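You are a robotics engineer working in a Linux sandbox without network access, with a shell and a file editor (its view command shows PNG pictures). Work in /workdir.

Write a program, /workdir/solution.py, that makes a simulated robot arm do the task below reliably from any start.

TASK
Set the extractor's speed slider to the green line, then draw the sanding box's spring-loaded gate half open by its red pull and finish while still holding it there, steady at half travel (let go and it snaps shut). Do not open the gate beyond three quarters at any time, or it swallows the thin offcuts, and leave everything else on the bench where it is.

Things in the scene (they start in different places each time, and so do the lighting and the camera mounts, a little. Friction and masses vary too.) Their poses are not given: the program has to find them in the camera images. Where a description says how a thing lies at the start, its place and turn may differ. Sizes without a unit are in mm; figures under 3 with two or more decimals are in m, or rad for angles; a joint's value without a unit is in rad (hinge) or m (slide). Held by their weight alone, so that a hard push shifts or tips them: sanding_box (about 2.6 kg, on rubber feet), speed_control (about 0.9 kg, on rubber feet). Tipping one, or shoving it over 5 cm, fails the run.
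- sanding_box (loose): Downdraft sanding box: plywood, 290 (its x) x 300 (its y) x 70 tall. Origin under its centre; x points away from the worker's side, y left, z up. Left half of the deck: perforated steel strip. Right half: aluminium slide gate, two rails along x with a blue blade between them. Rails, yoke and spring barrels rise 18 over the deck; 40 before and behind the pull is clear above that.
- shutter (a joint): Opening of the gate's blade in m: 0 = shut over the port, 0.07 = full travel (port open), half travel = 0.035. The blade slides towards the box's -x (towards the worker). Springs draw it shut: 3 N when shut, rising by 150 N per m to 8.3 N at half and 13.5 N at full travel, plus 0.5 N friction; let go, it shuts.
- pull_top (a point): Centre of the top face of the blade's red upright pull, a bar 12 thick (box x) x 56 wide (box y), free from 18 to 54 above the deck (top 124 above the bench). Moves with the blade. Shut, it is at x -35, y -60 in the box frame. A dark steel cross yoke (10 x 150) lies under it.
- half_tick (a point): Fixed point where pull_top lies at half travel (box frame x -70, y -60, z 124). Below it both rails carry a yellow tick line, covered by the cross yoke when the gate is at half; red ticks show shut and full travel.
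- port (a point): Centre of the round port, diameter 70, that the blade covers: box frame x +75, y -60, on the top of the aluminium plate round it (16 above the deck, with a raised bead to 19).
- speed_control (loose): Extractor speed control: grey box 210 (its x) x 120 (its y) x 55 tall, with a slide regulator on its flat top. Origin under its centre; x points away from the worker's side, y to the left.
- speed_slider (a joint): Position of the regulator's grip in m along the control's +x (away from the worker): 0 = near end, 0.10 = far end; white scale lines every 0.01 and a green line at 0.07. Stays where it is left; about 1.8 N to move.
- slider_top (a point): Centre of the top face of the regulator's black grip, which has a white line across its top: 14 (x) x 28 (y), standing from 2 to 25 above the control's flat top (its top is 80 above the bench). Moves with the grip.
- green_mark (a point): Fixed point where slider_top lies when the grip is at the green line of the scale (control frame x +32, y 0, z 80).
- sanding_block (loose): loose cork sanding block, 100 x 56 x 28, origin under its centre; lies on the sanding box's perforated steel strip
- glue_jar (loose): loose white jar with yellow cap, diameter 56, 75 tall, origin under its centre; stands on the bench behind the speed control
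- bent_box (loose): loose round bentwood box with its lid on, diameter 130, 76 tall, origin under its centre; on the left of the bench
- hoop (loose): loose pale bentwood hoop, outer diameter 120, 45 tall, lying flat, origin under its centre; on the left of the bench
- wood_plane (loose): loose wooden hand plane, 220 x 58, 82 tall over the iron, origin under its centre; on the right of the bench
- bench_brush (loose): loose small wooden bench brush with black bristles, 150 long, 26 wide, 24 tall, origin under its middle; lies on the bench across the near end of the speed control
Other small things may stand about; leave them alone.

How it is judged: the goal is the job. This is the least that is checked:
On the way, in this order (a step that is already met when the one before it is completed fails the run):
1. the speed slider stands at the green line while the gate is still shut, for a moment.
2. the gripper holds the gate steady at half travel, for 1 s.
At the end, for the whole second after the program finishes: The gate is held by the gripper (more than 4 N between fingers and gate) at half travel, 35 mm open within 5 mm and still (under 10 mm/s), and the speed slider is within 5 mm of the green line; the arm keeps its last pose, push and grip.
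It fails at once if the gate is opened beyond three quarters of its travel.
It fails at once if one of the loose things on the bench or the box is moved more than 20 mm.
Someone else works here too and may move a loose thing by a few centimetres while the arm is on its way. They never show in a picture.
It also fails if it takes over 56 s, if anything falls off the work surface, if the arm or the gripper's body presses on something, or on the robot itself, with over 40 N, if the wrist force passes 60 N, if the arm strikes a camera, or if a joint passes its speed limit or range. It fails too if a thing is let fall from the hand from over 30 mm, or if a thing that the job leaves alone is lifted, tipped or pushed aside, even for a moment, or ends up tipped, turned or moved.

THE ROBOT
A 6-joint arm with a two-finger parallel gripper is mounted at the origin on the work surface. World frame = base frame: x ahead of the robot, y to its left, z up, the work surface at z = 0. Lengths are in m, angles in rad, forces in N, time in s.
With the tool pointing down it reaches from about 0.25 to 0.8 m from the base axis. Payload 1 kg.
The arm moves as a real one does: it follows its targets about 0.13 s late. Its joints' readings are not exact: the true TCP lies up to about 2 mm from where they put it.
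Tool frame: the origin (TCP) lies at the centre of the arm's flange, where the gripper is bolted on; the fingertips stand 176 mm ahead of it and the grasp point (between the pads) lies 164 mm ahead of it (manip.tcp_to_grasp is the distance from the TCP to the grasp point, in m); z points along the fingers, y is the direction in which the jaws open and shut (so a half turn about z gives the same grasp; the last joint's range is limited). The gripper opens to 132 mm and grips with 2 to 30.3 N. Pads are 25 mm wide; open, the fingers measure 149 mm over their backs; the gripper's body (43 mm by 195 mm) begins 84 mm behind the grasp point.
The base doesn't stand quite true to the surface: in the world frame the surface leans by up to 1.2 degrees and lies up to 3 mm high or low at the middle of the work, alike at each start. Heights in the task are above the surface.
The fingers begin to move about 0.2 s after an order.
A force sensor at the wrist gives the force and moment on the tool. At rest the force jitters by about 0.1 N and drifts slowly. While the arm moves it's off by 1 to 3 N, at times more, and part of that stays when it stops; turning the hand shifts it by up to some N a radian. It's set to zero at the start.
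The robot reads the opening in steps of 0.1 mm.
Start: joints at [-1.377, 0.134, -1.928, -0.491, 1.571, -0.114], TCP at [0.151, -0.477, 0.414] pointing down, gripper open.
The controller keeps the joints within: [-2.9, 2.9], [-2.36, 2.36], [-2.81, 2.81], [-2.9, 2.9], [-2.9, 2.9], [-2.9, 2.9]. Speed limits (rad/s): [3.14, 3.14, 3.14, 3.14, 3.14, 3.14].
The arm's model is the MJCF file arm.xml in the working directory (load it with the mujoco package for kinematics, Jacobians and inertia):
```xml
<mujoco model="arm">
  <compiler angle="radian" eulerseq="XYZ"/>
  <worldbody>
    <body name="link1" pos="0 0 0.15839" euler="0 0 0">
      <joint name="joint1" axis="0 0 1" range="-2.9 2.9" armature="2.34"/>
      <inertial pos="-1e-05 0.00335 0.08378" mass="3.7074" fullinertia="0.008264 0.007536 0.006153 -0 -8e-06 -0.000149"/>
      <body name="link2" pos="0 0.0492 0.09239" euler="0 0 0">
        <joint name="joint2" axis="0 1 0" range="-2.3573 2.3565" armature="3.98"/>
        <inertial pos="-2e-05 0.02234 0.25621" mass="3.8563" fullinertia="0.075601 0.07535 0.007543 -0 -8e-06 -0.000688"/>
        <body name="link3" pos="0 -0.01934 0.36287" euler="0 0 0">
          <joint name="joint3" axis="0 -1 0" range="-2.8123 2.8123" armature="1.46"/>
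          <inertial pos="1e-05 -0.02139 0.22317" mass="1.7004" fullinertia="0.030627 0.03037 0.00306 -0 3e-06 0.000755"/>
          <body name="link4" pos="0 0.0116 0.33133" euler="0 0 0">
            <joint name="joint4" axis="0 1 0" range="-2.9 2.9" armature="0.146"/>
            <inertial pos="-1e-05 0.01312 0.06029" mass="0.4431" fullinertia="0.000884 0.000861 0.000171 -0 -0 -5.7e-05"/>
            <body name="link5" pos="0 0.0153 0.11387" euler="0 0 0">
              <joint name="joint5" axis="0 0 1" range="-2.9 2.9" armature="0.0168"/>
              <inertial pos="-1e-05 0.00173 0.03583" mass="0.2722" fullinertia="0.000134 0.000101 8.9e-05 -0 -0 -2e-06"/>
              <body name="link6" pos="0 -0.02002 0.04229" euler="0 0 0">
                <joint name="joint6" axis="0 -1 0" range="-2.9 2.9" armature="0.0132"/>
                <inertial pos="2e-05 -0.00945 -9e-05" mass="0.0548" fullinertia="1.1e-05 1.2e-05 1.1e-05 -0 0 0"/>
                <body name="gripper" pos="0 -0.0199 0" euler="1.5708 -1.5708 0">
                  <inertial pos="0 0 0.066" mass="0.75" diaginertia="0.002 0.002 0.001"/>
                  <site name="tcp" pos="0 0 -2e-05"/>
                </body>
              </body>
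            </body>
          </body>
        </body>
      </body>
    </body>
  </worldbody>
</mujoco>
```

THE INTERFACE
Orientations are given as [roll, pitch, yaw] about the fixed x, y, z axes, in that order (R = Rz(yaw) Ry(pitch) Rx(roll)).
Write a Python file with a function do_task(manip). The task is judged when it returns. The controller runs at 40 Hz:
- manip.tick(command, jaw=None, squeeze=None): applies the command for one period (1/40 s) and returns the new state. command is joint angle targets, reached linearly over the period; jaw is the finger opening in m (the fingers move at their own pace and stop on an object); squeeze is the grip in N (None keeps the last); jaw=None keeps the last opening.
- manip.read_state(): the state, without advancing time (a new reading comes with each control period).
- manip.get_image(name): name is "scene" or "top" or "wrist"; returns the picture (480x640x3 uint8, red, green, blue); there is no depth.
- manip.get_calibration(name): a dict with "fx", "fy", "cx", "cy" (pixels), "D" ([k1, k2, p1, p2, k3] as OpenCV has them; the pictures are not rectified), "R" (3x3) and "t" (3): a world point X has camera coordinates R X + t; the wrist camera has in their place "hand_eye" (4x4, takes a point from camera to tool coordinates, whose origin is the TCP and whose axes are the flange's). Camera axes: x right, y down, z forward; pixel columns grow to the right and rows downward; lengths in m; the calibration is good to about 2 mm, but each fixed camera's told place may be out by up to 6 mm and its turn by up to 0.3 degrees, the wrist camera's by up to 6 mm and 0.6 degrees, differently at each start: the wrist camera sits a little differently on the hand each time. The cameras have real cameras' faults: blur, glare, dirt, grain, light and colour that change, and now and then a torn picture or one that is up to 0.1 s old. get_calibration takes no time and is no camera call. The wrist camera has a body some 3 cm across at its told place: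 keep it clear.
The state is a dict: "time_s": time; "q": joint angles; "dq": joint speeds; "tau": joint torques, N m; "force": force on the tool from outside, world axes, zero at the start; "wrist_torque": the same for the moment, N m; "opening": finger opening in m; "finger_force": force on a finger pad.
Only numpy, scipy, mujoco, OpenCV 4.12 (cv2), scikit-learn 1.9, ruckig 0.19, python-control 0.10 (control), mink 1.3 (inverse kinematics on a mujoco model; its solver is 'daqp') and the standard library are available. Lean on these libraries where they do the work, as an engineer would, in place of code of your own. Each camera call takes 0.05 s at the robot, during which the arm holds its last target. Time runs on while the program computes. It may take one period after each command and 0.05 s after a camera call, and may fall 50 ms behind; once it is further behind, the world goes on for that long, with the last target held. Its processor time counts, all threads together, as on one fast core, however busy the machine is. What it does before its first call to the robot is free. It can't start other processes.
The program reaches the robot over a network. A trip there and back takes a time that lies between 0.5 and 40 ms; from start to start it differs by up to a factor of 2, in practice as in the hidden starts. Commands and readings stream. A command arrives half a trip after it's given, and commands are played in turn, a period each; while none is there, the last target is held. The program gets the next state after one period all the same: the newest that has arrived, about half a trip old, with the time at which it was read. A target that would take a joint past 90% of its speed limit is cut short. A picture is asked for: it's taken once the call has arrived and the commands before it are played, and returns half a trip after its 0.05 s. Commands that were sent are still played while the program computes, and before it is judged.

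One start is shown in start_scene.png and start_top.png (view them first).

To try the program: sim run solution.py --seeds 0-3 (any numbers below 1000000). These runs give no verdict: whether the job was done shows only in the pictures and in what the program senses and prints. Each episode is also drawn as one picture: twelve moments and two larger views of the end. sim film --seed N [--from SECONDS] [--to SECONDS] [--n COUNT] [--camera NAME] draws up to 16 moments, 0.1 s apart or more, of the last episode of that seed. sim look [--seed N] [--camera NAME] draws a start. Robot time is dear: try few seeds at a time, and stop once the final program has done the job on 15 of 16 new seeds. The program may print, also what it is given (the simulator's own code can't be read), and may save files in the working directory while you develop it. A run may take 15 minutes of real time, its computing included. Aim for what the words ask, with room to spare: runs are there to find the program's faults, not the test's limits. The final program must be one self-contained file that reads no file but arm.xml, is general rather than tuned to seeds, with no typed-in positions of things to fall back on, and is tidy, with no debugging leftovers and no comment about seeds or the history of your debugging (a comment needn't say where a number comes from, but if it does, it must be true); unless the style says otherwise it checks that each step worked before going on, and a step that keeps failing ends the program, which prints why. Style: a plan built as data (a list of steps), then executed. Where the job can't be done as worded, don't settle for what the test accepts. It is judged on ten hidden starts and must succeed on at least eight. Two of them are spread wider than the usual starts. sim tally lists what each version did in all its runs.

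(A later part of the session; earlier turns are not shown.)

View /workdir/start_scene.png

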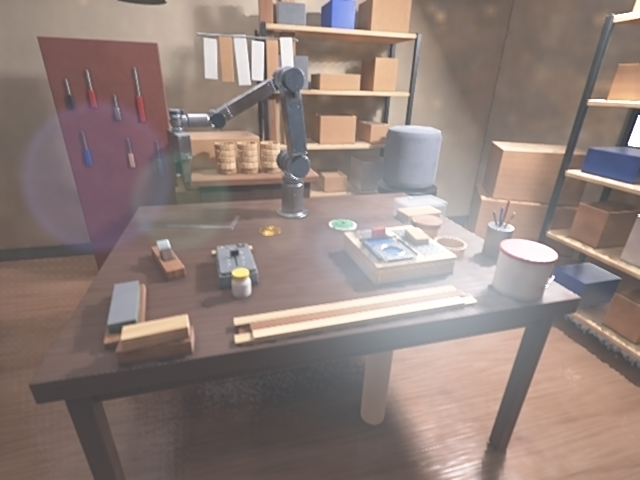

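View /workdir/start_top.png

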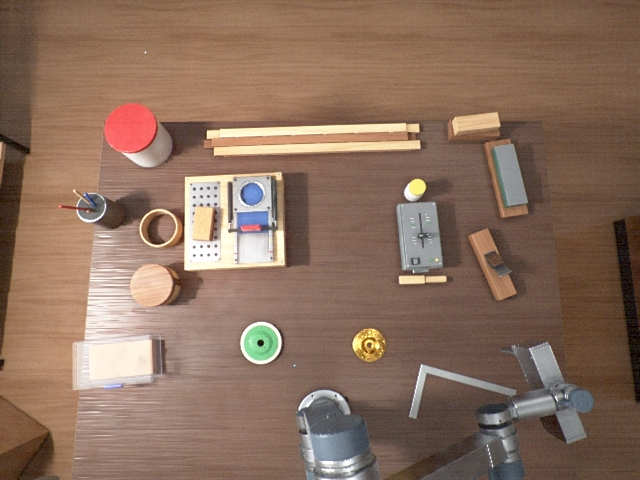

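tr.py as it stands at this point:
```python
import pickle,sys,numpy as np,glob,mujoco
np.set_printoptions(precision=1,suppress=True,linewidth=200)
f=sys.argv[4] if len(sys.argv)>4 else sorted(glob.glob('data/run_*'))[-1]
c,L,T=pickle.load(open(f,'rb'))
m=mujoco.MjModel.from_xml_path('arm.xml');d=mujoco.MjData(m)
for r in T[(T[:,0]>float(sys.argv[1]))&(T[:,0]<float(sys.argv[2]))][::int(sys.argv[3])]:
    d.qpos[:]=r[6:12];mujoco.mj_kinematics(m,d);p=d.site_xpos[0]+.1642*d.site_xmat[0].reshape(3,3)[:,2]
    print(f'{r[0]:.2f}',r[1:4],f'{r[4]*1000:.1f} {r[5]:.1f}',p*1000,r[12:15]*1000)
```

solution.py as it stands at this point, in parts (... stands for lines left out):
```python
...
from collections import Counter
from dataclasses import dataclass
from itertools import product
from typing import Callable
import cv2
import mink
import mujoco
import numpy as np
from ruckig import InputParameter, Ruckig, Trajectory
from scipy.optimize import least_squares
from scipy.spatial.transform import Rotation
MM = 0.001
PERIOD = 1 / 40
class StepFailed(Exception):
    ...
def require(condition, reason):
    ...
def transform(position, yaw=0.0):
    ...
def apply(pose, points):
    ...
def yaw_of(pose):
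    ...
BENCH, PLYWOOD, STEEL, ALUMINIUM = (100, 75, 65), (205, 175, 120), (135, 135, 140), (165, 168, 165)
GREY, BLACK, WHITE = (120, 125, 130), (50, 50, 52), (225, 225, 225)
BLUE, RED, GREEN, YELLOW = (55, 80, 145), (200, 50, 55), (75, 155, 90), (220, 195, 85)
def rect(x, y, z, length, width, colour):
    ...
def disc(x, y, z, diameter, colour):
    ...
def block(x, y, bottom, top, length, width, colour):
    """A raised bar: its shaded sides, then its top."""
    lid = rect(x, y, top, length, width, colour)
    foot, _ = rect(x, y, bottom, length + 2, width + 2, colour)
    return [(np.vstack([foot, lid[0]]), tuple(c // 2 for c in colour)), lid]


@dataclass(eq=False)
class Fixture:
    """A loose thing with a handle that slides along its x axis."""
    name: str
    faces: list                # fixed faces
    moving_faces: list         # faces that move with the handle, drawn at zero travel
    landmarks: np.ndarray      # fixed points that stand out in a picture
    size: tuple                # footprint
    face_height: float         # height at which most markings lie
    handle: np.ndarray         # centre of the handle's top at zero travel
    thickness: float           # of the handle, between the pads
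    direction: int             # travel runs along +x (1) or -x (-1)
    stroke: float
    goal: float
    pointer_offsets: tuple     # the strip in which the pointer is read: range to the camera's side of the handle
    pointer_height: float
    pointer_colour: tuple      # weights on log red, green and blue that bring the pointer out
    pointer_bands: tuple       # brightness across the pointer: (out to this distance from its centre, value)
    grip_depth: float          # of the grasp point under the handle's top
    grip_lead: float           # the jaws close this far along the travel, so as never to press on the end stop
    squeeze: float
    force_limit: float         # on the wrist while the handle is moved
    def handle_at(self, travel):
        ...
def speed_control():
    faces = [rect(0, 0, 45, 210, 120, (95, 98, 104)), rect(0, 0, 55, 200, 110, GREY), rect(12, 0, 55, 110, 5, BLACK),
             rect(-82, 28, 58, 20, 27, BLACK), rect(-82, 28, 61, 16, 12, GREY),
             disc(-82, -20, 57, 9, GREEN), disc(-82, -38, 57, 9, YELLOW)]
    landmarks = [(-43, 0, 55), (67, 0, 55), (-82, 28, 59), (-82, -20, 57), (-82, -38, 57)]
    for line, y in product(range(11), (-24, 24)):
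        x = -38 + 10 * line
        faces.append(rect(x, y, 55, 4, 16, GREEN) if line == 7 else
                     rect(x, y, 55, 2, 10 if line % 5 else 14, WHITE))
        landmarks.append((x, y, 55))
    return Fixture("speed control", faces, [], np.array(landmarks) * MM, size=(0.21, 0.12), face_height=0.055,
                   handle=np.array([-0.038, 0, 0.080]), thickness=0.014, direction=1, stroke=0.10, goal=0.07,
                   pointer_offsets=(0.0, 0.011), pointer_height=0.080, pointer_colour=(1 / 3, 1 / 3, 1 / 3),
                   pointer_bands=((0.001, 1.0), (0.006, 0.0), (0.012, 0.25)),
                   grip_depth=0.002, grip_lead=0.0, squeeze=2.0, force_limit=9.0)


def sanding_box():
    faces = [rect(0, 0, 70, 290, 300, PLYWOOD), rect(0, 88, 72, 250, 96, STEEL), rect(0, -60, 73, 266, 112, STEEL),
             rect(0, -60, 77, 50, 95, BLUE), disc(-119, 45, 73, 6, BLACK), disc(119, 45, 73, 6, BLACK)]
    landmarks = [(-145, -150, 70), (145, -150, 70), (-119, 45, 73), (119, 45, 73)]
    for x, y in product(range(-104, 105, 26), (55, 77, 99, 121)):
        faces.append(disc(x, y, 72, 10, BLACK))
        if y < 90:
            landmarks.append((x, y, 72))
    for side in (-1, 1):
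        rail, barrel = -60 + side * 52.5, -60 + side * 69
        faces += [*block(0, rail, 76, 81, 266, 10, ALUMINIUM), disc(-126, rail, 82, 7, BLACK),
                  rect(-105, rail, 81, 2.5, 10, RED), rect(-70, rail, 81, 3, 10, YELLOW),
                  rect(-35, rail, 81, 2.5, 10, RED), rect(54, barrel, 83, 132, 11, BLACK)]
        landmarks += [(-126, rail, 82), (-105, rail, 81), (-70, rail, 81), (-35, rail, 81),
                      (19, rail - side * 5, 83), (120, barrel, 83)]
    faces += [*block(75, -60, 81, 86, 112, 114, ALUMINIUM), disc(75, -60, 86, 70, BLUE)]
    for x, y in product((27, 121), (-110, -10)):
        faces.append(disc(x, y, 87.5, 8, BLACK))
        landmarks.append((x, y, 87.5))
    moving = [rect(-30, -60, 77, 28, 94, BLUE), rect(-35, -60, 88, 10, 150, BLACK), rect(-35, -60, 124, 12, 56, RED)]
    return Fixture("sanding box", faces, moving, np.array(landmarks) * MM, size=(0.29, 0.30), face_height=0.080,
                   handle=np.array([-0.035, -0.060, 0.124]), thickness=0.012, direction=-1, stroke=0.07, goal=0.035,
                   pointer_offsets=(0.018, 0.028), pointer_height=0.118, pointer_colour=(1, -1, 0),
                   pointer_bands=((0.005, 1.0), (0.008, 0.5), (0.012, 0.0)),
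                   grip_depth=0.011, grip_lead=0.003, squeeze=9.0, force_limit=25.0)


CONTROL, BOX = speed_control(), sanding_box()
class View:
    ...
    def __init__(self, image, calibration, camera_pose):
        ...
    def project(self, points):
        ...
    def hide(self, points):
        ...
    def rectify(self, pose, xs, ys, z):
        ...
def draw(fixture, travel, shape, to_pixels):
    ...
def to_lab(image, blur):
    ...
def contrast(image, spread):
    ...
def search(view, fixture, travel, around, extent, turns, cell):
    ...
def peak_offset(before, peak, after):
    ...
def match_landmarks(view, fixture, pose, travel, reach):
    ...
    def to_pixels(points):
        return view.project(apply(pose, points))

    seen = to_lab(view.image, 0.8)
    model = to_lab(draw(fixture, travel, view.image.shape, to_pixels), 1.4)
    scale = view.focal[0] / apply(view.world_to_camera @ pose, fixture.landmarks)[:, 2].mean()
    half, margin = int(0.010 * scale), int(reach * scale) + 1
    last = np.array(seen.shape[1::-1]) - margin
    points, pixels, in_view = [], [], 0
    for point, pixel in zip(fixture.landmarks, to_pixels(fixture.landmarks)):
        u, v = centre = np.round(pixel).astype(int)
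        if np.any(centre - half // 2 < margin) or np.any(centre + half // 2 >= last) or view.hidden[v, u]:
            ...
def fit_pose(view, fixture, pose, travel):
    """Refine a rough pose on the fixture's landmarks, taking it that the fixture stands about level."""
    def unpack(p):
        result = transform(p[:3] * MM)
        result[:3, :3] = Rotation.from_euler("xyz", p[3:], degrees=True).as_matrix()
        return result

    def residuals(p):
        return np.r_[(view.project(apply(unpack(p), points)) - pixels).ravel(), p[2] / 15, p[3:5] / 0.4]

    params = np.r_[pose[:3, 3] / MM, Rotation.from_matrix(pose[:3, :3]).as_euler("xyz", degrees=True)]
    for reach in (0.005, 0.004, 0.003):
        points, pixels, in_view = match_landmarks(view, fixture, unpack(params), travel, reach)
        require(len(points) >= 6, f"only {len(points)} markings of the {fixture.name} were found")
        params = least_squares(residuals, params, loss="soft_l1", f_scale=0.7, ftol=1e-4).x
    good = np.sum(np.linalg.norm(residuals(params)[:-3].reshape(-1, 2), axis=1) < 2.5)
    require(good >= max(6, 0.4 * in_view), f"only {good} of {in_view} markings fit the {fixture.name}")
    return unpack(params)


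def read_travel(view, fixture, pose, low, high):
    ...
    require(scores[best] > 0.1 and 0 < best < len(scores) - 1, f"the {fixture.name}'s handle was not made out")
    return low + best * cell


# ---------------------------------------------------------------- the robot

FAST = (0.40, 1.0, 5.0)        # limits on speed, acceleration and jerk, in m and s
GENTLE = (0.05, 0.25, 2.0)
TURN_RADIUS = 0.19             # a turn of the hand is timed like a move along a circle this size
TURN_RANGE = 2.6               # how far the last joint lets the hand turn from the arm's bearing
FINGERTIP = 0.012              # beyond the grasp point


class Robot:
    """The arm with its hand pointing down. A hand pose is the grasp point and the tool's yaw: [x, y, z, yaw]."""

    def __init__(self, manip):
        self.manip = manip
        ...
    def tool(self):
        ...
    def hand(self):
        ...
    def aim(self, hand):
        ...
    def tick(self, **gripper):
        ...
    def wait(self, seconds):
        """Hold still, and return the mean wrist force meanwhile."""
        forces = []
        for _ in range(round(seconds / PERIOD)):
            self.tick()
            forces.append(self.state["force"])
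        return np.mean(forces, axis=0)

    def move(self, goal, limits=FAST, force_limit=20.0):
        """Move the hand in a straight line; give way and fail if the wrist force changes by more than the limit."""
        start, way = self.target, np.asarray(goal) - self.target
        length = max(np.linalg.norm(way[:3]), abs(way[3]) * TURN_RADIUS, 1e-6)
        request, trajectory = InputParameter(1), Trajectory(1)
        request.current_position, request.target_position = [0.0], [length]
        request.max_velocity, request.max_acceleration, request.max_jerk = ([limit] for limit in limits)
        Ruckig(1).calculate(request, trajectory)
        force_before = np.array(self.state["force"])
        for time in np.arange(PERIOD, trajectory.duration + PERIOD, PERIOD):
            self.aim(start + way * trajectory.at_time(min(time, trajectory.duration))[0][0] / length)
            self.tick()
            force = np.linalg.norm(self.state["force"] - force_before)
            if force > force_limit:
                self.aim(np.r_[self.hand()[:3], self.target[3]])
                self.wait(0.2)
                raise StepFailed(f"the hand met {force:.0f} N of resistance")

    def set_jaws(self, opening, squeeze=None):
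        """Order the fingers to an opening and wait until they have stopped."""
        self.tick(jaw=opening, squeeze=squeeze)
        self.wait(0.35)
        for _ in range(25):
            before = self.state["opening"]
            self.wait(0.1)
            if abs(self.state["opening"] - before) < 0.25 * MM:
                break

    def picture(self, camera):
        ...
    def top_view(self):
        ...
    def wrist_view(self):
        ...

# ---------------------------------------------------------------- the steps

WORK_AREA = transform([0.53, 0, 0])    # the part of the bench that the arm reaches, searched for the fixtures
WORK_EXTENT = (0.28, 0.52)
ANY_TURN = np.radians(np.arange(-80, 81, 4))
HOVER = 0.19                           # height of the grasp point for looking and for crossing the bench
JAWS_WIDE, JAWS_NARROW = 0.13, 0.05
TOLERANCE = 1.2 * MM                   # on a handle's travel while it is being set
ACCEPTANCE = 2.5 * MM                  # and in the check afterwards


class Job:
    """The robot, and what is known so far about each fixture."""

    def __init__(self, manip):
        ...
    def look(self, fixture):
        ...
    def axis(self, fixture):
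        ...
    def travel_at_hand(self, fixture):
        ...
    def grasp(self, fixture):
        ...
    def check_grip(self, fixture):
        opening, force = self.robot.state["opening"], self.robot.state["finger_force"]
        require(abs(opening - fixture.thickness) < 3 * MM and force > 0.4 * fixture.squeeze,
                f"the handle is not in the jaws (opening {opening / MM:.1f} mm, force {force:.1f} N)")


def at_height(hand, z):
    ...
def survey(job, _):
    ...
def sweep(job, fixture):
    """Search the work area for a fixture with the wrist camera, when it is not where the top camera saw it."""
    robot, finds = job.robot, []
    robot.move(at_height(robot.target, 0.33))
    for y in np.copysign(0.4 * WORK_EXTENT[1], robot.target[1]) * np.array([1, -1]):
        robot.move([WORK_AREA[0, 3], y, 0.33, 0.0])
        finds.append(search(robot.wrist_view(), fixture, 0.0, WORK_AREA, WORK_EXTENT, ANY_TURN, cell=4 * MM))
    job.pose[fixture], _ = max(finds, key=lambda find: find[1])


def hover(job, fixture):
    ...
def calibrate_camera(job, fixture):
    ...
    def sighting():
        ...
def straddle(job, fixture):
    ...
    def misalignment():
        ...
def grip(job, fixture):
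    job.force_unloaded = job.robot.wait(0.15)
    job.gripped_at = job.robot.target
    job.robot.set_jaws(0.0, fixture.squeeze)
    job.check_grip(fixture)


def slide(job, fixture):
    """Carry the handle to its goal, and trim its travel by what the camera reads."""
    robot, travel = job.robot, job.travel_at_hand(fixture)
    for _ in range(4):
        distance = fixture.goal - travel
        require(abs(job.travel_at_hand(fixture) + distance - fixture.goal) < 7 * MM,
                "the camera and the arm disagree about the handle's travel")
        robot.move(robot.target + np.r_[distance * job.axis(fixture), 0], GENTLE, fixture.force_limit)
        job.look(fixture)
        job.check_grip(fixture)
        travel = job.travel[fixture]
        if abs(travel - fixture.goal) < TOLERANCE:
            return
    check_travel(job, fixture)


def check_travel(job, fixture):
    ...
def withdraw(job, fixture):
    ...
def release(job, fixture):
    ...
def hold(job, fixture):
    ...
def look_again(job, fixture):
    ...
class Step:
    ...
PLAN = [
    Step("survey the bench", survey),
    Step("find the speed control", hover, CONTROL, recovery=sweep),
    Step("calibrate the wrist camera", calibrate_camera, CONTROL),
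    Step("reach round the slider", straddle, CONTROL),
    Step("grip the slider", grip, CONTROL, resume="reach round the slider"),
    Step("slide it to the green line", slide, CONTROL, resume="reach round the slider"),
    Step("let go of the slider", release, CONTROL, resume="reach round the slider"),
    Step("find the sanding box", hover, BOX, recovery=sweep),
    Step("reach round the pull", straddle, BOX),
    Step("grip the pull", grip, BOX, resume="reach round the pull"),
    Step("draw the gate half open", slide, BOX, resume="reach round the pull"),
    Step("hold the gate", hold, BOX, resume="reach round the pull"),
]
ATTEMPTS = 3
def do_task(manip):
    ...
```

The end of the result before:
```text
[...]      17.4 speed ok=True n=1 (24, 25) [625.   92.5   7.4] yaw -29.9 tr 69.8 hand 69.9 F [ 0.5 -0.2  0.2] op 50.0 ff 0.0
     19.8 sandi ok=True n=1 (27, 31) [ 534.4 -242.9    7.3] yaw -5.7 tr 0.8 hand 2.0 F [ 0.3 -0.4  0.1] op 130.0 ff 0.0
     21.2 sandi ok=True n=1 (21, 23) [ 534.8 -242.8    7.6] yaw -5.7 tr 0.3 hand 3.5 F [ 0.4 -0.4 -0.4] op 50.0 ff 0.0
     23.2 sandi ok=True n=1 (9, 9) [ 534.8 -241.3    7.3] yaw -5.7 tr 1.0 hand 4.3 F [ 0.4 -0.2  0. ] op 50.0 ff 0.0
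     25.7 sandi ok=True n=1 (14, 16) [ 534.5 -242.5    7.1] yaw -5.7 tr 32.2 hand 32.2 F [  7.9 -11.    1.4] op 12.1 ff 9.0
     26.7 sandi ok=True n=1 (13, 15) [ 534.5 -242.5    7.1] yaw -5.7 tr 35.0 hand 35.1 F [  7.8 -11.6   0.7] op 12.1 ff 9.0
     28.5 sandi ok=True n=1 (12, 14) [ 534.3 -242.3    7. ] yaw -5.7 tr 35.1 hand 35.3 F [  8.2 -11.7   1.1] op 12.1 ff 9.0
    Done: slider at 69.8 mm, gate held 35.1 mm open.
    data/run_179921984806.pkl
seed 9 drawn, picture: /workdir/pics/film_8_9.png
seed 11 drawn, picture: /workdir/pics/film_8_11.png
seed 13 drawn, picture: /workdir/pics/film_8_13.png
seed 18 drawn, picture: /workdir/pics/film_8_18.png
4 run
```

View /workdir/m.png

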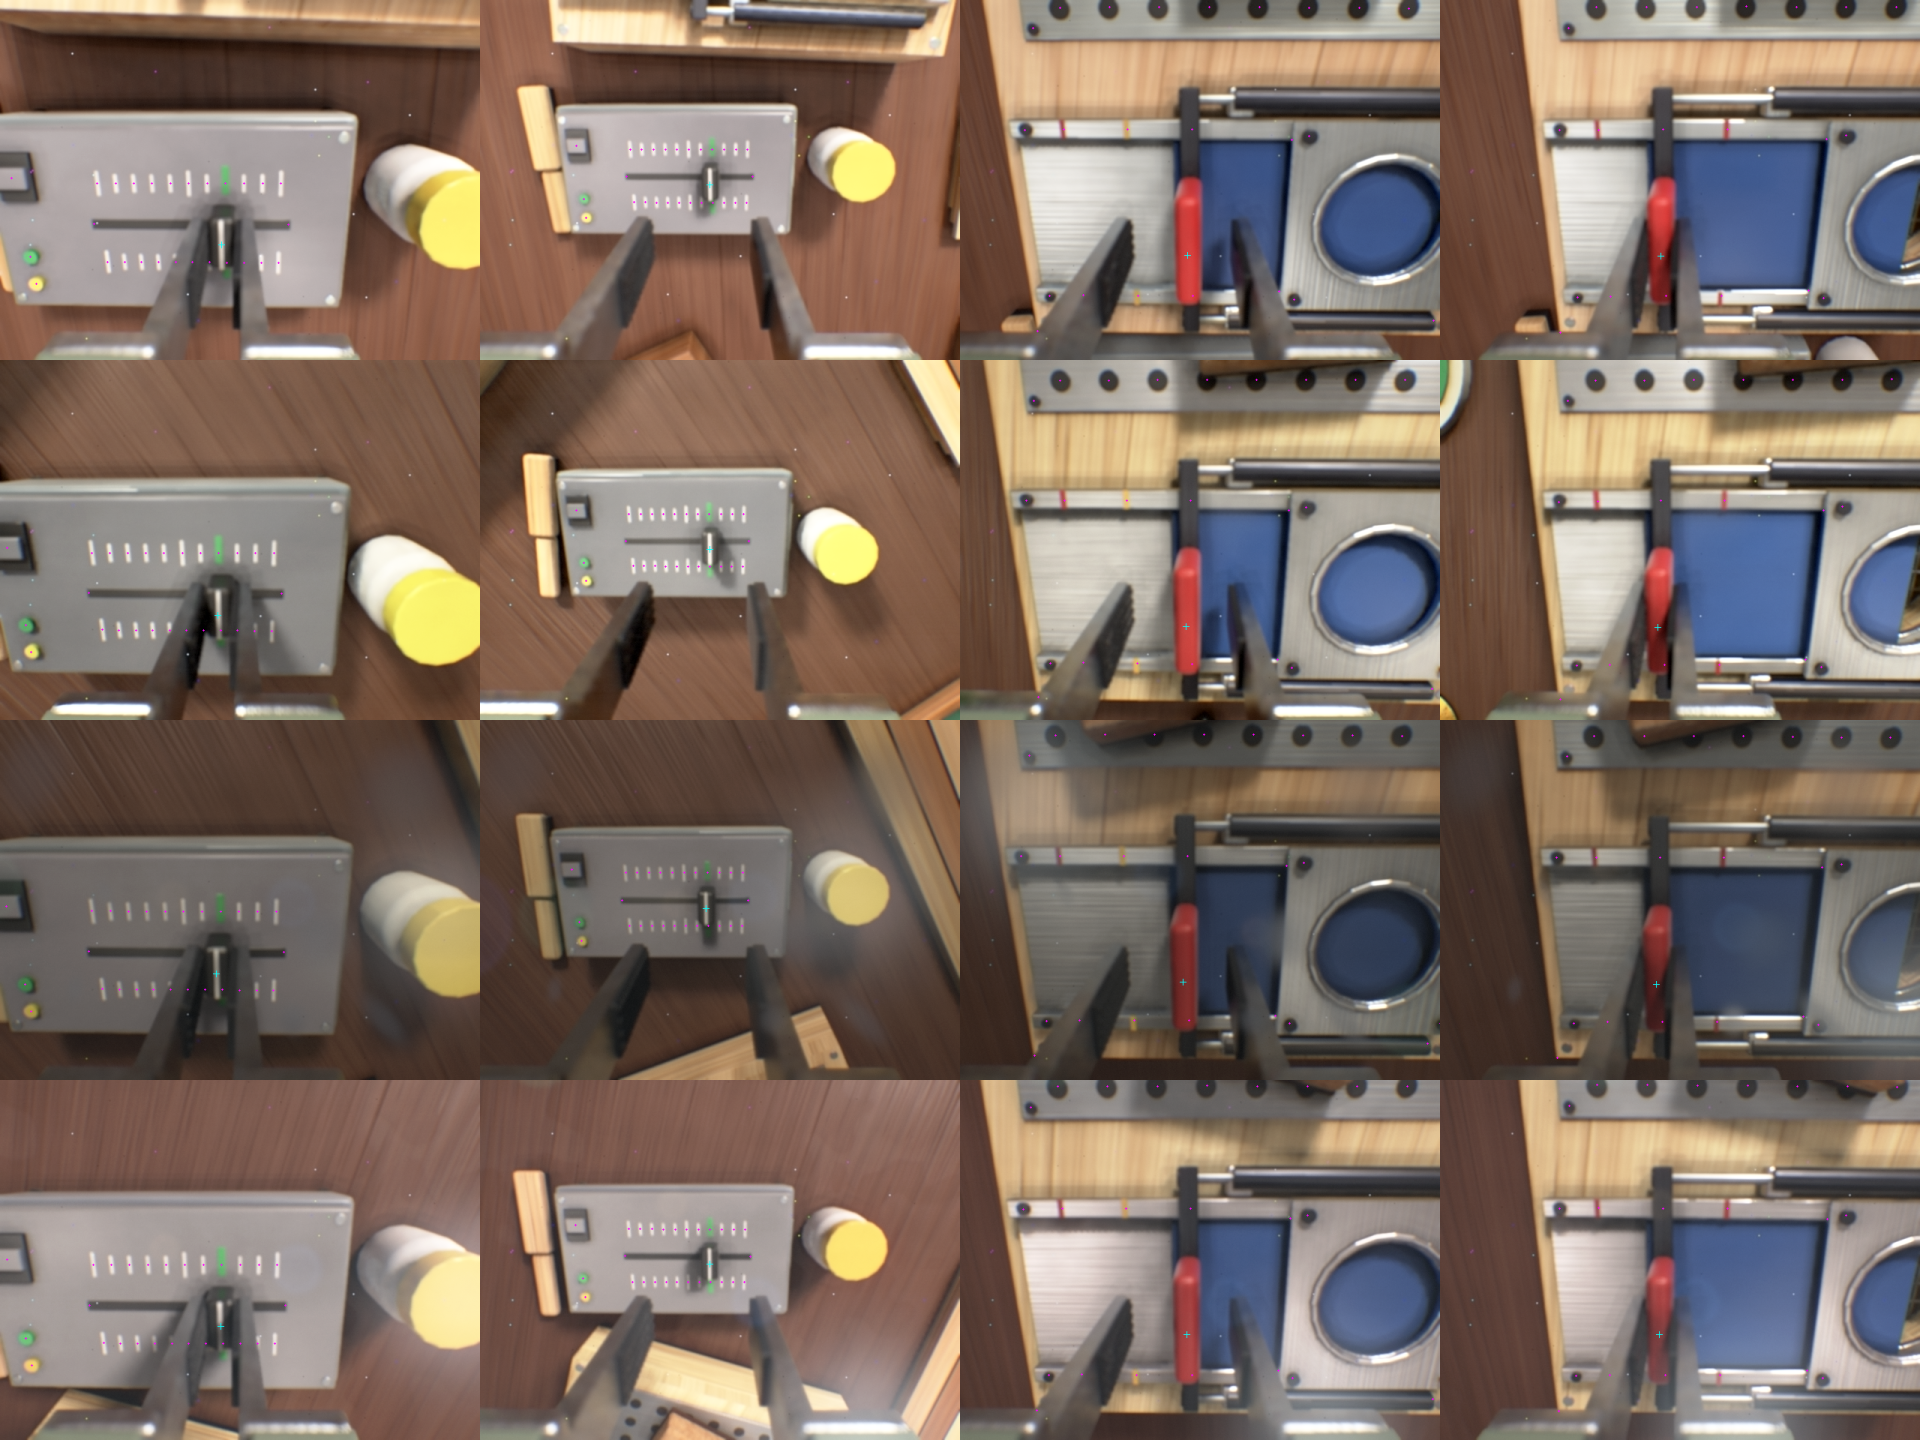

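```bash
cd /workdir; python3 - <<'E'
s=open('solution.py').read()
def rep(a,b):
    global s
    assert s.count(a)==1,a
    s=s.replace(a,b)
rep("centre - half // 2 < margin) or np.any(centre + half // 2 >= last)","centre < margin + 2) or np.any(centre >= last - 2)")
rep("(0.005, 0.004, 0.003)","(0.005, 0.003, 0.002)")
rep("len(points) >= 6,","len(points) >= 5,")
rep("max(6, 0.4 * in_view)","max(5, 0.4 * in_view)")
rep("    squeeze: float\n","    play: float                # left between the pads and the handle; with none, the handle is clamped\n    squeeze: float\n")
rep("grip_lead=0.0, squeeze=2.0, force_limit=9.0","grip_lead=0.0, play=0.0015, squeeze=5.0, force_limit=9.0")
rep("grip_lead=0.003, squeeze=9.0","grip_lead=0.003, play=0.0, squeeze=9.0")
rep("job.robot.set_jaws(0.0, fixture.squeeze)","job.robot.set_jaws(fixture.thickness + fixture.play if fixture.play else 0.0, fixture.squeeze)")
rep("< 3 * MM and force > 0.4 * fixture.squeeze,","< 3 * MM and (fixture.play or force > fixture.squeeze / 2),")
rep("GENTLE = (0.05, 0.25, 2.0)\n","GENTLE = (0.05, 0.25, 2.0)\nSLIDING = (0.035, 0.15, 1.5)\nGIVE = 0.6 * MM                # per second and newton across the path, while a handle is carried\nMOST_GIVE = 4 * MM\n")
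a=s.index("    def move(self");b=s.index("    def set_jaws")
s=s[:a]+'''    def path(self, goal, limits):
        """Hand poses, one per period, along the straight line to the goal."""
        start, way = self.target, np.asarray(goal) - self.target
        length = max(np.linalg.norm(way[:3]), abs(way[3]) * TURN_RADIUS, 1e-6)
        request, trajectory = InputParameter(1), Trajectory(1)
        request.current_position, request.target_position = [0.0], [length]
        request.max_velocity, request.max_acceleration, request.max_jerk = ([limit] for limit in limits)
        Ruckig(1).calculate(request, trajectory)
        times = np.minimum(np.arange(PERIOD, trajectory.duration + 2 * PERIOD, PERIOD), trajectory.duration)
        return [start + way * trajectory.at_time(time)[0][0] / length for time in times]

    def advance(self, hand, force_unloaded, force_limit):
        """Go one period towards a hand pose and return the load on the wrist; stop and fail if it is too high."""
        self.aim(hand)
        self.tick()
        load = self.state["force"] - force_unloaded
        if np.linalg.norm(load) > force_limit:
            self.aim(np.r_[self.hand()[:3], self.target[3]])
            self.wait(0.2)
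            raise StepFailed(f"the hand met {np.linalg.norm(load):.0f} N of resistance")
        return load

    def move(self, goal, limits=FAST, force_limit=20.0):
        force_before = np.array(self.state["force"])
        for hand in self.path(goal, limits):
            self.advance(hand, force_before, force_limit)

    def carry(self, axis, distance, force_unloaded, force_limit):
        """Move along a guide's axis, giving way to loads across it so as not to drag the whole fixture."""
        path, given = self.path(self.target + np.r_[distance * axis, 0], SLIDING), np.zeros(3)
        for hand in path + path[-1:] * round(0.2 / PERIOD):
            load = self.advance(hand + np.r_[given, 0], force_unloaded, force_limit)
            given = np.clip(given + GIVE * PERIOD * (load - (load @ axis) * axis), -MOST_GIVE, MOST_GIVE)

'''+s[b:]
rep("robot.move(robot.target + np.r_[distance * job.axis(fixture), 0], GENTLE, fixture.force_limit)","robot.carry(job.axis(fixture), distance, job.force_unloaded, fixture.force_limit)")
rep("TOLERANCE = 1.2 * MM","TOLERANCE = 1.0 * MM")
rep('''    robot.move(at_height(robot.target, 0.33))''','''    robot.move(at_height(robot.target, OVERVIEW))''')
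rep("robot.move([WORK_AREA[0, 3], y, 0.33, 0.0])","robot.move([WORK_AREA[0, 3] + 0.06, y, OVERVIEW, 0.0])")
rep("JAWS_WIDE, JAWS_NARROW =","OVERVIEW = 0.36                        # and for seeing half the work area at once\nJAWS_WIDE, JAWS_NARROW =")
open('solution.py','w').write(s)
E
cat > off.py <<'E'
import pickle,glob,cv2,numpy as np,sys
import solution as S
from solution import *
np.set_printoptions(precision=1,suppress=True)
ml=S.match_landmarks;last={}
def m2(*a):
    r=ml(*a);last['m']=(len(r[0]),r[2]);return r
S.match_landmarks=m2
rng=np.random.default_rng(0)
for f in sorted(glob.glob('data/run_*'))[1:]:
    c,L,T=pickle.load(open(f,'rb'));row=[]
    for l in L:
        fx=CONTROL if l['f'].startswith('speed') else BOX
        v=View(l['img'],c,l['cam']);v.hidden=l['hidden'];p=l['pose']
        try:
            if not l['held']:
                g=transform(p[:3,3]+np.r_[rng.uniform(-.05,.05,2),0],yaw_of(p)+rng.uniform(-.2,.2))
                p,_=search(v,fx,l['ptr'],g,(.08,.08),np.radians(np.arange(-20,21,2)),.002)
            p=fit_pose(v,fx,p,l['tr'] if l['held'] else l['ptr'])
            t=read_travel(v,fx,p,-.008,fx.stroke+.008)
            row.append(f"{last['m'][0]}/{last['m'][1]}:{np.linalg.norm(p[:3,3]-l['pose'][:3,3])*1000:.1f},{(t-l['tr'])*1000:.1f}")
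        except StepFailed as e: row.append(str(e))
    print(*row)
E
python3 off.py
cat solution.py tail.py > dbg.py; sim run dbg.py --seeds 9,18
```

```text
23/23:0.3,0.0 24/25:0.3,0.0 24/24:0.1,0.0 17/21:0.0,-0.3 14/19:0.0,0.0 18/18:0.2,0.1 25/25:0.1,0.0 27/33:0.0,0.0 20/23:0.1,0.0 19/19:1.6,0.0 17/18:1.3,-0.3 15/16:1.6,0.5 15/16:1.4,0.3
23/24:0.0,0.0 23/23:0.0,0.0 23/23:0.0,0.0 15/18:0.1,0.0 15/17:0.0,0.0 20/20:0.2,0.1 23/25:0.0,0.0 23/25:0.0,0.0 21/22:0.3,0.0 16/16:0.7,-0.8 17/18:0.5,-0.5 17/18:0.6,-0.3 17/18:0.6,-0.3
22/24:0.0,0.0 23/23:0.0,0.0 22/23:0.0,0.0 16/19:0.0,0.0 17/19:0.0,0.0 19/20:0.2,0.1 19/20:0.2,0.2 24/25:0.0,0.0 26/36:0.1,0.0 20/24:0.2,0.0 17/17:0.5,0.0 15/18:0.1,0.4 14/18:0.2,0.2
19/23:0.0,0.0 22/23:0.0,0.0 20/22:0.0,0.0 17/20:0.0,0.0 15/18:0.0,0.0 20/20:0.2,0.0 24/25:0.1,0.0 26/33:0.2,0.0 19/23:0.0,-0.3 14/17:0.9,-1.0 15/18:0.2,-0.2 14/18:0.4,-0.5 14/18:0.7,-0.6
20/24:0.0,0.0 21/25:0.1,0.0 22/25:0.1,0.0 19/21:0.0,0.0 16/19:0.0,0.0 18/19:0.2,0.3 19/20:0.2,0.1 23/25:0.0,0.0 22/26:0.0,0.0 21/22:0.0,-0.3 16/16:1.0,-0.5 14/16:1.1,0.1 15/16:1.2,-0.0 14/16:1.2,-0.1
seed 9: ran (29.83 s, 2.67 s of it while the program computed)
  peaks (forces smoothed over 0.04 s; joint_speed as a share of its limit): {'wrist_N': 9.37, 'joint_speed': 0.67}
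  printed:
      3.6 speed ok=True n=1 (20, 24) [536.5 108.1   4.7] yaw 15.6 tr 31.2 hand 1.5 F [-0.5  0.1 -0.2] op 130.0 ff 0.0
      6.4 speed ok=True n=1 (21, 25) [532.7 102.7   4.6] yaw 15.8 tr 31.5 hand 6.7 F [-0.4 -0.4  0. ] op 130.0 ff 0.0
      9.3 speed ok=True n=1 (22, 25) [536.5 107.8   5. ] yaw 15.6 tr 31.2 hand 1.8 F [-0.5  0.2 -0.1] op 130.0 ff 0.0
     10.8 speed ok=True n=1 (19, 21) [534.8 104.7   4.1] yaw 15.6 tr 31.5 hand 31.7 F [-0.5  0.1 -0. ] op 50.0 ff 0.0
     12.6 speed ok=True n=1 (16, 19) [534.8 104.6   3.9] yaw 15.6 tr 31.5 hand 31.9 F [-0.4 -0.1  0. ] op 50.0 ff 0.0
     15.8 speed ok=True n=1 (18, 20) [534.6 104.8   3.7] yaw 15.6 tr 69.6 hand 70.3 F [-1.2 -0.9  0. ] op 15.5 ff 0.4
     18.0 speed ok=True n=1 (22, 25) [535.1 105.4   4.2] yaw 15.6 tr 69.2 hand 69.5 F [-0.5  0.1 -0.3] op 50.0 ff 0.0
     20.2 sandi ok=True n=1 (22, 26) [ 611.7 -165.6    5.8] yaw -2.0 tr 0.5 hand -1.6 F [-0.6  0.1 -0.1] op 130.0 ff 0.0
     21.6 sandi ok=True n=1 (20, 22) [ 611.7 -166.2    6. ] yaw -2.0 tr 0.3 hand 2.8 F [-0.5 -0.  -0.2] op 50.0 ff 0.0
     23.6 sandi ok=True n=1 (16, 16) [ 611.8 -166.4    5.7] yaw -1.9 tr 0.3 hand 2.9 F [-0.3 -0.   0.1] op 50.0 ff 0.0
     26.6 sandi ok=True n=1 (17, 18) [ 611.3 -166.1    4.9] yaw -2.0 tr 34.8 hand 34.6 F [ 8.  -0.7 -0.1] op 12.1 ff 9.0
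     28.4 sandi ok=True n=1 (17, 18) [ 611.4 -166.     5. ] yaw -2.0 tr 34.6 hand 34.6 F [ 7.7 -0.8 -0.2] op 12.1 ff 9.0
    Done: slider at 69.2 mm, gate held 34.6 mm open.
    data/run_179921999138.pkl
seed 18: ran (31.3 s, 2.81 s of it while the program computed)
  peaks (forces smoothed over 0.04 s; joint_speed as a share of its limit): {'wrist_N': 10.02, 'joint_speed': 0.67}
  printed:
      3.8 speed ok=True n=1 (19, 23) [624.2  89.8   7.5] yaw -29.9 tr 34.5 hand -4.6 F [ 0.2 -0.4  0.4] op 130.0 ff 0.0
      6.6 speed ok=True n=1 (22, 23) [624.9  94.5   8.2] yaw -29.7 tr 34.5 hand -3.1 F [ 0.2 -0.1 -0.1] op 130.0 ff 0.0
      9.4 speed ok=True n=1 (20, 22) [624.1  89.7   7.6] yaw -29.9 tr 34.5 hand -4.7 F [ 0.2 -0.6  0.2] op 130.0 ff 0.0
     11.0 speed ok=True n=1 (17, 20) [624.6  92.    7.4] yaw -29.9 tr 34.8 hand 34.6 F [ 0.2 -0.3 -0. ] op 50.0 ff 0.0
     12.8 speed ok=True n=1 (15, 18) [624.6  92.2   7.2] yaw -29.8 tr 34.8 hand 35.1 F [ 0.2 -0.3  0.1] op 50.0 ff 0.0
     15.8 speed ok=True n=1 (19, 19) [624.5  92.7   7. ] yaw -29.8 tr 69.3 hand 70.2 F [-1.6  0.3  1.4] op 15.5 ff 0.9
     18.1 speed ok=True n=1 (24, 25) [624.8  92.4   7.1] yaw -29.9 tr 69.5 hand 70.0 F [ 0.2 -0.6  0.1] op 50.0 ff 0.0
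     20.4 sandi ok=True n=1 (25, 33) [ 534.6 -243.     7.2] yaw -5.7 tr 0.8 hand 2.0 F [ 0.7 -0.1  0.1] op 130.0 ff 0.0
     21.9 sandi ok=True n=1 (19, 23) [ 534.9 -243.     7.6] yaw -5.8 tr 0.3 hand 3.4 F [ 0.5 -0.3  0.2] op 50.0 ff 0.0
     23.9 sandi ok=True n=1 (14, 17) [ 534.8 -242.4    7.7] yaw -5.7 tr 0.0 hand 3.4 F [ 0.1 -0.1 -0.2] op 50.0 ff 0.0
     26.9 sandi ok=True n=1 (15, 18) [ 534.5 -242.5    7.2] yaw -5.6 tr 33.5 hand 33.5 F [ 8.6 -3.1  0.7] op 12.1 ff 9.0
     28.1 sandi ok=True n=1 (15, 18) [ 534.4 -242.5    7.2] yaw -5.6 tr 34.6 hand 34.9 F [ 8.9 -1.6  0.4] op 12.1 ff 9.0
     29.9 sandi ok=True n=1 (15, 18) [ 534.4 -242.5    7.1] yaw -5.6 tr 34.9 hand 34.9 F [ 9.1 -2.   0.5] op 12.1 ff 9.0
    Done: slider at 69.5 mm, gate held 34.9 mm open.
    data/run_179921999459.pkl
seed 9 drawn, picture: /workdir/pics/film_10_9.png
seed 18 drawn, picture: /workdir/pics/film_10_18.png
2 run
```

```bash
cd /workdir; cat solution.py tail.py > fa.py; cp fa.py fb.py
cat >> fa.py <<'E'
import dataclasses
def _bad(job,_):
    survey(job,_); job.pose[CONTROL],job.pose[BOX]=job.pose[BOX],transform([.4,0.0,0],1.0)
PLAN[0]=dataclasses.replace(PLAN[0],action=_bad)
E
cat >> fb.py <<'E'
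import dataclasses
def _st(job,f,done=set()):
    if f not in done: done.add(f); job.pose[f]=job.pose[f]@transform([.025,-.025,0],.1)
    straddle(job,f)
def _h(job,f,done=[]):
    hold(job,f)
    if not done: done.append(1); raise StepFailed('injected')
_g=Job.grasp
def _g2(self,f):
    g=_g(self,f)
    if f is BOX: g[3]-=np.pi
    return g
Job.grasp=_g2
for i,s in enumerate(PLAN):
    if s.action is straddle: PLAN[i]=dataclasses.replace(s,action=_st)
    if s.action is hold: PLAN[i]=dataclasses.replace(s,action=_h)
E
sim run fa.py --seeds 2; sim run fb.py --seeds 4
```

```text
seed 2: ran (50.73 s, 4.8 s of it while the program computed)
  peaks (forces smoothed over 0.04 s; joint_speed as a share of its limit): {'wrist_N': 9.21, 'joint_speed': 0.75}
  printed:
      4.7 speed ok=False n=3 (1, 24) [ 538. -312.    0.] yaw 12.0 tr 0.0 hand 0.0 F [-0.1 -0.2  0.3] op 130.0 ff 0.0
    Could not find the speed control: only 1 markings of the speed control were found.
     12.6 speed ok=True n=1 (20, 23) [485.5  73.8   2.1] yaw 18.2 tr 24.2 hand -5.9 F [-0.4 -0.2  0.2] op 130.0 ff 0.0
     15.5 speed ok=True n=1 (23, 23) [480.5  79.5   1.8] yaw 18.5 tr 24.5 hand -3.4 F [-0.1  0.3 -0.1] op 130.0 ff 0.0
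     18.3 speed ok=True n=1 (21, 22) [485.5  74.1   2. ] yaw 18.3 tr 24.2 hand -6.2 F [-0.2  0.1  0.1] op 130.0 ff 0.0
     19.9 speed ok=True n=1 (18, 20) [482.7  77.2   1.6] yaw 18.2 tr 24.5 hand 24.6 F [-0.4  0.3 -0. ] op 50.0 ff 0.0
     21.6 speed ok=True n=1 (17, 18) [482.7  76.9   1.5] yaw 18.3 tr 24.5 hand 25.1 F [-0.2  0.1  0.1] op 50.0 ff 0.0
     25.0 speed ok=True n=1 (19, 20) [482.5  77.3   0.9] yaw 18.4 tr 69.1 hand 70.4 F [-1.2 -1.   1.2] op 15.5 ff 0.6
     27.3 speed ok=True n=1 (23, 25) [483.3  77.7   1.3] yaw 18.3 tr 69.0 hand 69.2 F [-0.3 -0.1 -0.1] op 50.0 ff 0.0
     31.3 sandi ok=False n=3 (2, 30) [400.   0.   0.] yaw 57.3 tr 0.0 hand 3.0 F [-0.1 -0.1  0.2] op 130.0 ff 0.0
    Could not find the sanding box: only 2 markings of the sanding box were found.
     39.8 sandi ok=True n=1 (25, 28) [ 531.7 -313.5    2.6] yaw 11.5 tr 0.3 hand 4.0 F [-0.2  0.1 -0.1] op 130.0 ff 0.0
     41.2 sandi ok=True n=1 (20, 23) [ 531.9 -313.6    3.2] yaw 11.5 tr 0.0 hand 3.2 F [-0.3  0.   0.1] op 50.0 ff 0.0
     43.2 sandi ok=True n=1 (15, 17) [ 531.7 -313.2    2.9] yaw 11.6 tr 0.3 hand 2.6 F [-0.1 -0.1  0.2] op 50.0 ff 0.0
     46.2 sandi ok=True n=1 (14, 18) [ 531.  -313.4    2.5] yaw 11.7 tr 31.0 hand 31.0 F [ 8.3 -0.3  1.6] op 12.1 ff 9.0
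     47.5 sandi ok=True n=1 (14, 18) [ 531.1 -313.4    2.4] yaw 11.7 tr 35.0 hand 34.7 F [8.4 0.7 1. ] op 12.1 ff 9.0
     49.3 sandi ok=True n=1 (14, 18) [ 531.1 -313.4    2.4] yaw 11.7 tr 35.0 hand 34.7 F [8.7 0.9 1.1] op 12.1 ff 9.0
    Done: slider at 69.0 mm, gate held 35.0 mm open.
    data/run_179922009675.pkl
seed 2 drawn, picture: /workdir/pics/film_11_2.png
1 run
seed 4: ran (48.59 s, 4.52 s of it while the program computed)
  peaks (forces smoothed over 0.04 s; joint_speed as a share of its limit): {'wrist_N': 8.77, 'joint_speed': 0.85}
  printed:
      3.1 speed ok=True n=1 (22, 24) [ 504.  -235.1   -0.1] yaw -19.3 tr 23.2 hand -10.5 F [0.5 0.1 0.1] op 130.0 ff 0.0
      5.9 speed ok=True n=1 (23, 23) [ 503.2 -238.8    0.4] yaw -19.1 tr 23.0 hand -10.9 F [-0.   0.3 -0.5] op 130.0 ff 0.0
      8.7 speed ok=True n=1 (22, 23) [ 503.8 -235.3   -0.1] yaw -19.2 tr 23.0 hand -10.2 F [0.5 0.3 0.1] op 130.0 ff 0.0
     10.3 speed ok=True n=1 (20, 21) [ 503.6 -237.3   -0.8] yaw -19.2 tr 23.2 hand 48.1 F [ 0.7  0.4 -0.2] op 50.0 ff 0.0
     11.7 speed ok=True n=1 (18, 19) [ 503.6 -237.    -0.6] yaw -19.3 tr 23.2 hand 23.4 F [ 0.9  0.1 -0.1] op 50.0 ff 0.0
     13.5 speed ok=True n=1 (17, 18) [ 503.7 -237.2   -0.8] yaw -19.3 tr 23.2 hand 23.4 F [0.6 0.4 0.2] op 50.0 ff 0.0
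     16.9 speed ok=True n=1 (17, 18) [ 503.8 -236.8   -0.9] yaw -19.2 tr 69.2 hand 70.0 F [-0.   0.3  0.3] op 15.5 ff 0.2
     19.2 speed ok=True n=1 (25, 25) [ 503.6 -237.3   -0.5] yaw -19.3 tr 69.5 hand 69.7 F [ 0.4  0.2 -0.1] op 50.0 ff 0.0
     21.8 sandi ok=True n=1 (25, 32) [539.3 202.   -1.7] yaw 9.2 tr 0.5 hand 8.9 F [0.2 0.2 0.5] op 130.0 ff 0.0
     23.4 sandi ok=True n=1 (11, 20) [539.6 200.6  -2.2] yaw 9.0 tr -2.5 hand -27.3 F [-0.4 -0.3  0.1] op 50.0 ff 0.0
     24.8 sandi ok=True n=1 (12, 19) [538.9 201.8  -1.7] yaw 9.1 tr 0.5 hand -0.0 F [0.2 0.1 0.3] op 50.0 ff 0.0
     26.8 sandi ok=True n=1 (6, 9) [539.5 200.2  -3.9] yaw 9.1 tr 0.3 hand 2.9 F [-0.3  0.1 -0.1] op 50.0 ff 0.0
     29.8 sandi ok=True n=1 (9, 11) [540.1 201.1  -2.4] yaw 8.9 tr 33.6 hand 33.4 F [ 8.4  1.4 -0.9] op 12.2 ff 9.0
     30.9 sandi ok=True n=1 (8, 11) [540.2 201.   -2.2] yaw 8.9 tr 34.6 hand 34.4 F [ 8.9  1.7 -0.3] op 12.1 ff 9.0
     32.7 sandi ok=True n=1 (9, 11) [540.  201.1  -2.4] yaw 8.9 tr 34.9 hand 34.6 F [ 8.9  1.6 -0.3] op 12.1 ff 9.0
    Could not hold the gate: injected.
     36.2 sandi ok=True n=1 (25, 32) [539.6 201.5  -1.2] yaw 9.2 tr 0.5 hand 3.8 F [0.3 0.  0. ] op 130.0 ff 0.0
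     37.7 sandi ok=True n=1 (11, 18) [538.5 201.5  -2.5] yaw 9.1 tr 0.5 hand 3.3 F [ 0.1  0.3 -0.1] op 50.0 ff 0.0
     41.3 sandi ok=True n=3 (6, 9) [539.6 200.9  -3. ] yaw 8.9 tr 0.3 hand 3.8 F [-0.1 -0.1  0.3] op 50.0 ff 0.0
     44.2 sandi ok=True n=1 (9, 11) [540.2 201.   -2.5] yaw 8.9 tr 33.1 hand 32.9 F [ 8.7  1.2 -1.1] op 12.1 ff 9.0
     45.4 sandi ok=True n=1 (8, 11) [540.5 200.9  -2.2] yaw 8.8 tr 34.3 hand 34.3 F [ 9.   1.2 -0.6] op 12.1 ff 9.0
     47.2 sandi ok=True n=1 (9, 11) [540.1 201.1  -2.3] yaw 8.9 tr 34.8 hand 34.6 F [ 8.9  1.2 -0.5] op 12.1 ff 9.0
    Done: slider at 69.5 mm, gate held 34.8 mm open.
    data/run_179922017974.pkl
seed 4 drawn, picture: /workdir/pics/film_12_4.png
1 run
```

```bash
cd /workdir; cat > v.py <<'E'
import pickle,glob,cv2,numpy as np,sys
from solution import *
c,L,T=pickle.load(open('data/run_179922017974.pkl','rb'))
out=[]
for l in (L[10],L[11],L[13],L[-4]):
    v=View(l['img'],c,l['cam']);v.hidden=l['hidden'];o=l['img'].copy();o[v.hidden>0]//=2
    p=fit_pose(v,BOX,l['pose'],l['tr'])
    P,px,n=match_landmarks(v,BOX,p,l['tr'],.002);print(len(P),n,(p[:3,3]*1000).round(1))
    for q in v.project(apply(p,BOX.landmarks)): cv2.circle(o,tuple(q.round().astype(int)),3,(255,0,255),1)
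    for a,b in zip(P,px):
        q=v.project(apply(p,a));cv2.line(o,tuple(q.round().astype(int)),tuple((q+8*(b-q)).round().astype(int)),(0,255,0),2)
    out.append(o[...,::-1])
cv2.imwrite('m.png',cv2.resize(np.vstack([np.hstack(out[:2]),np.hstack(out[2:])]),None,fx=1.4,fy=1.4))
E
python3 v.py
```

View /workdir/m.png

```text
12 19 [538.9 201.8  -1.8]
7 9 [540.  200.2  -3.1]
9 11 [540.1 201.1  -2.4]
5 9 [539.6 200.9  -3. ]
```

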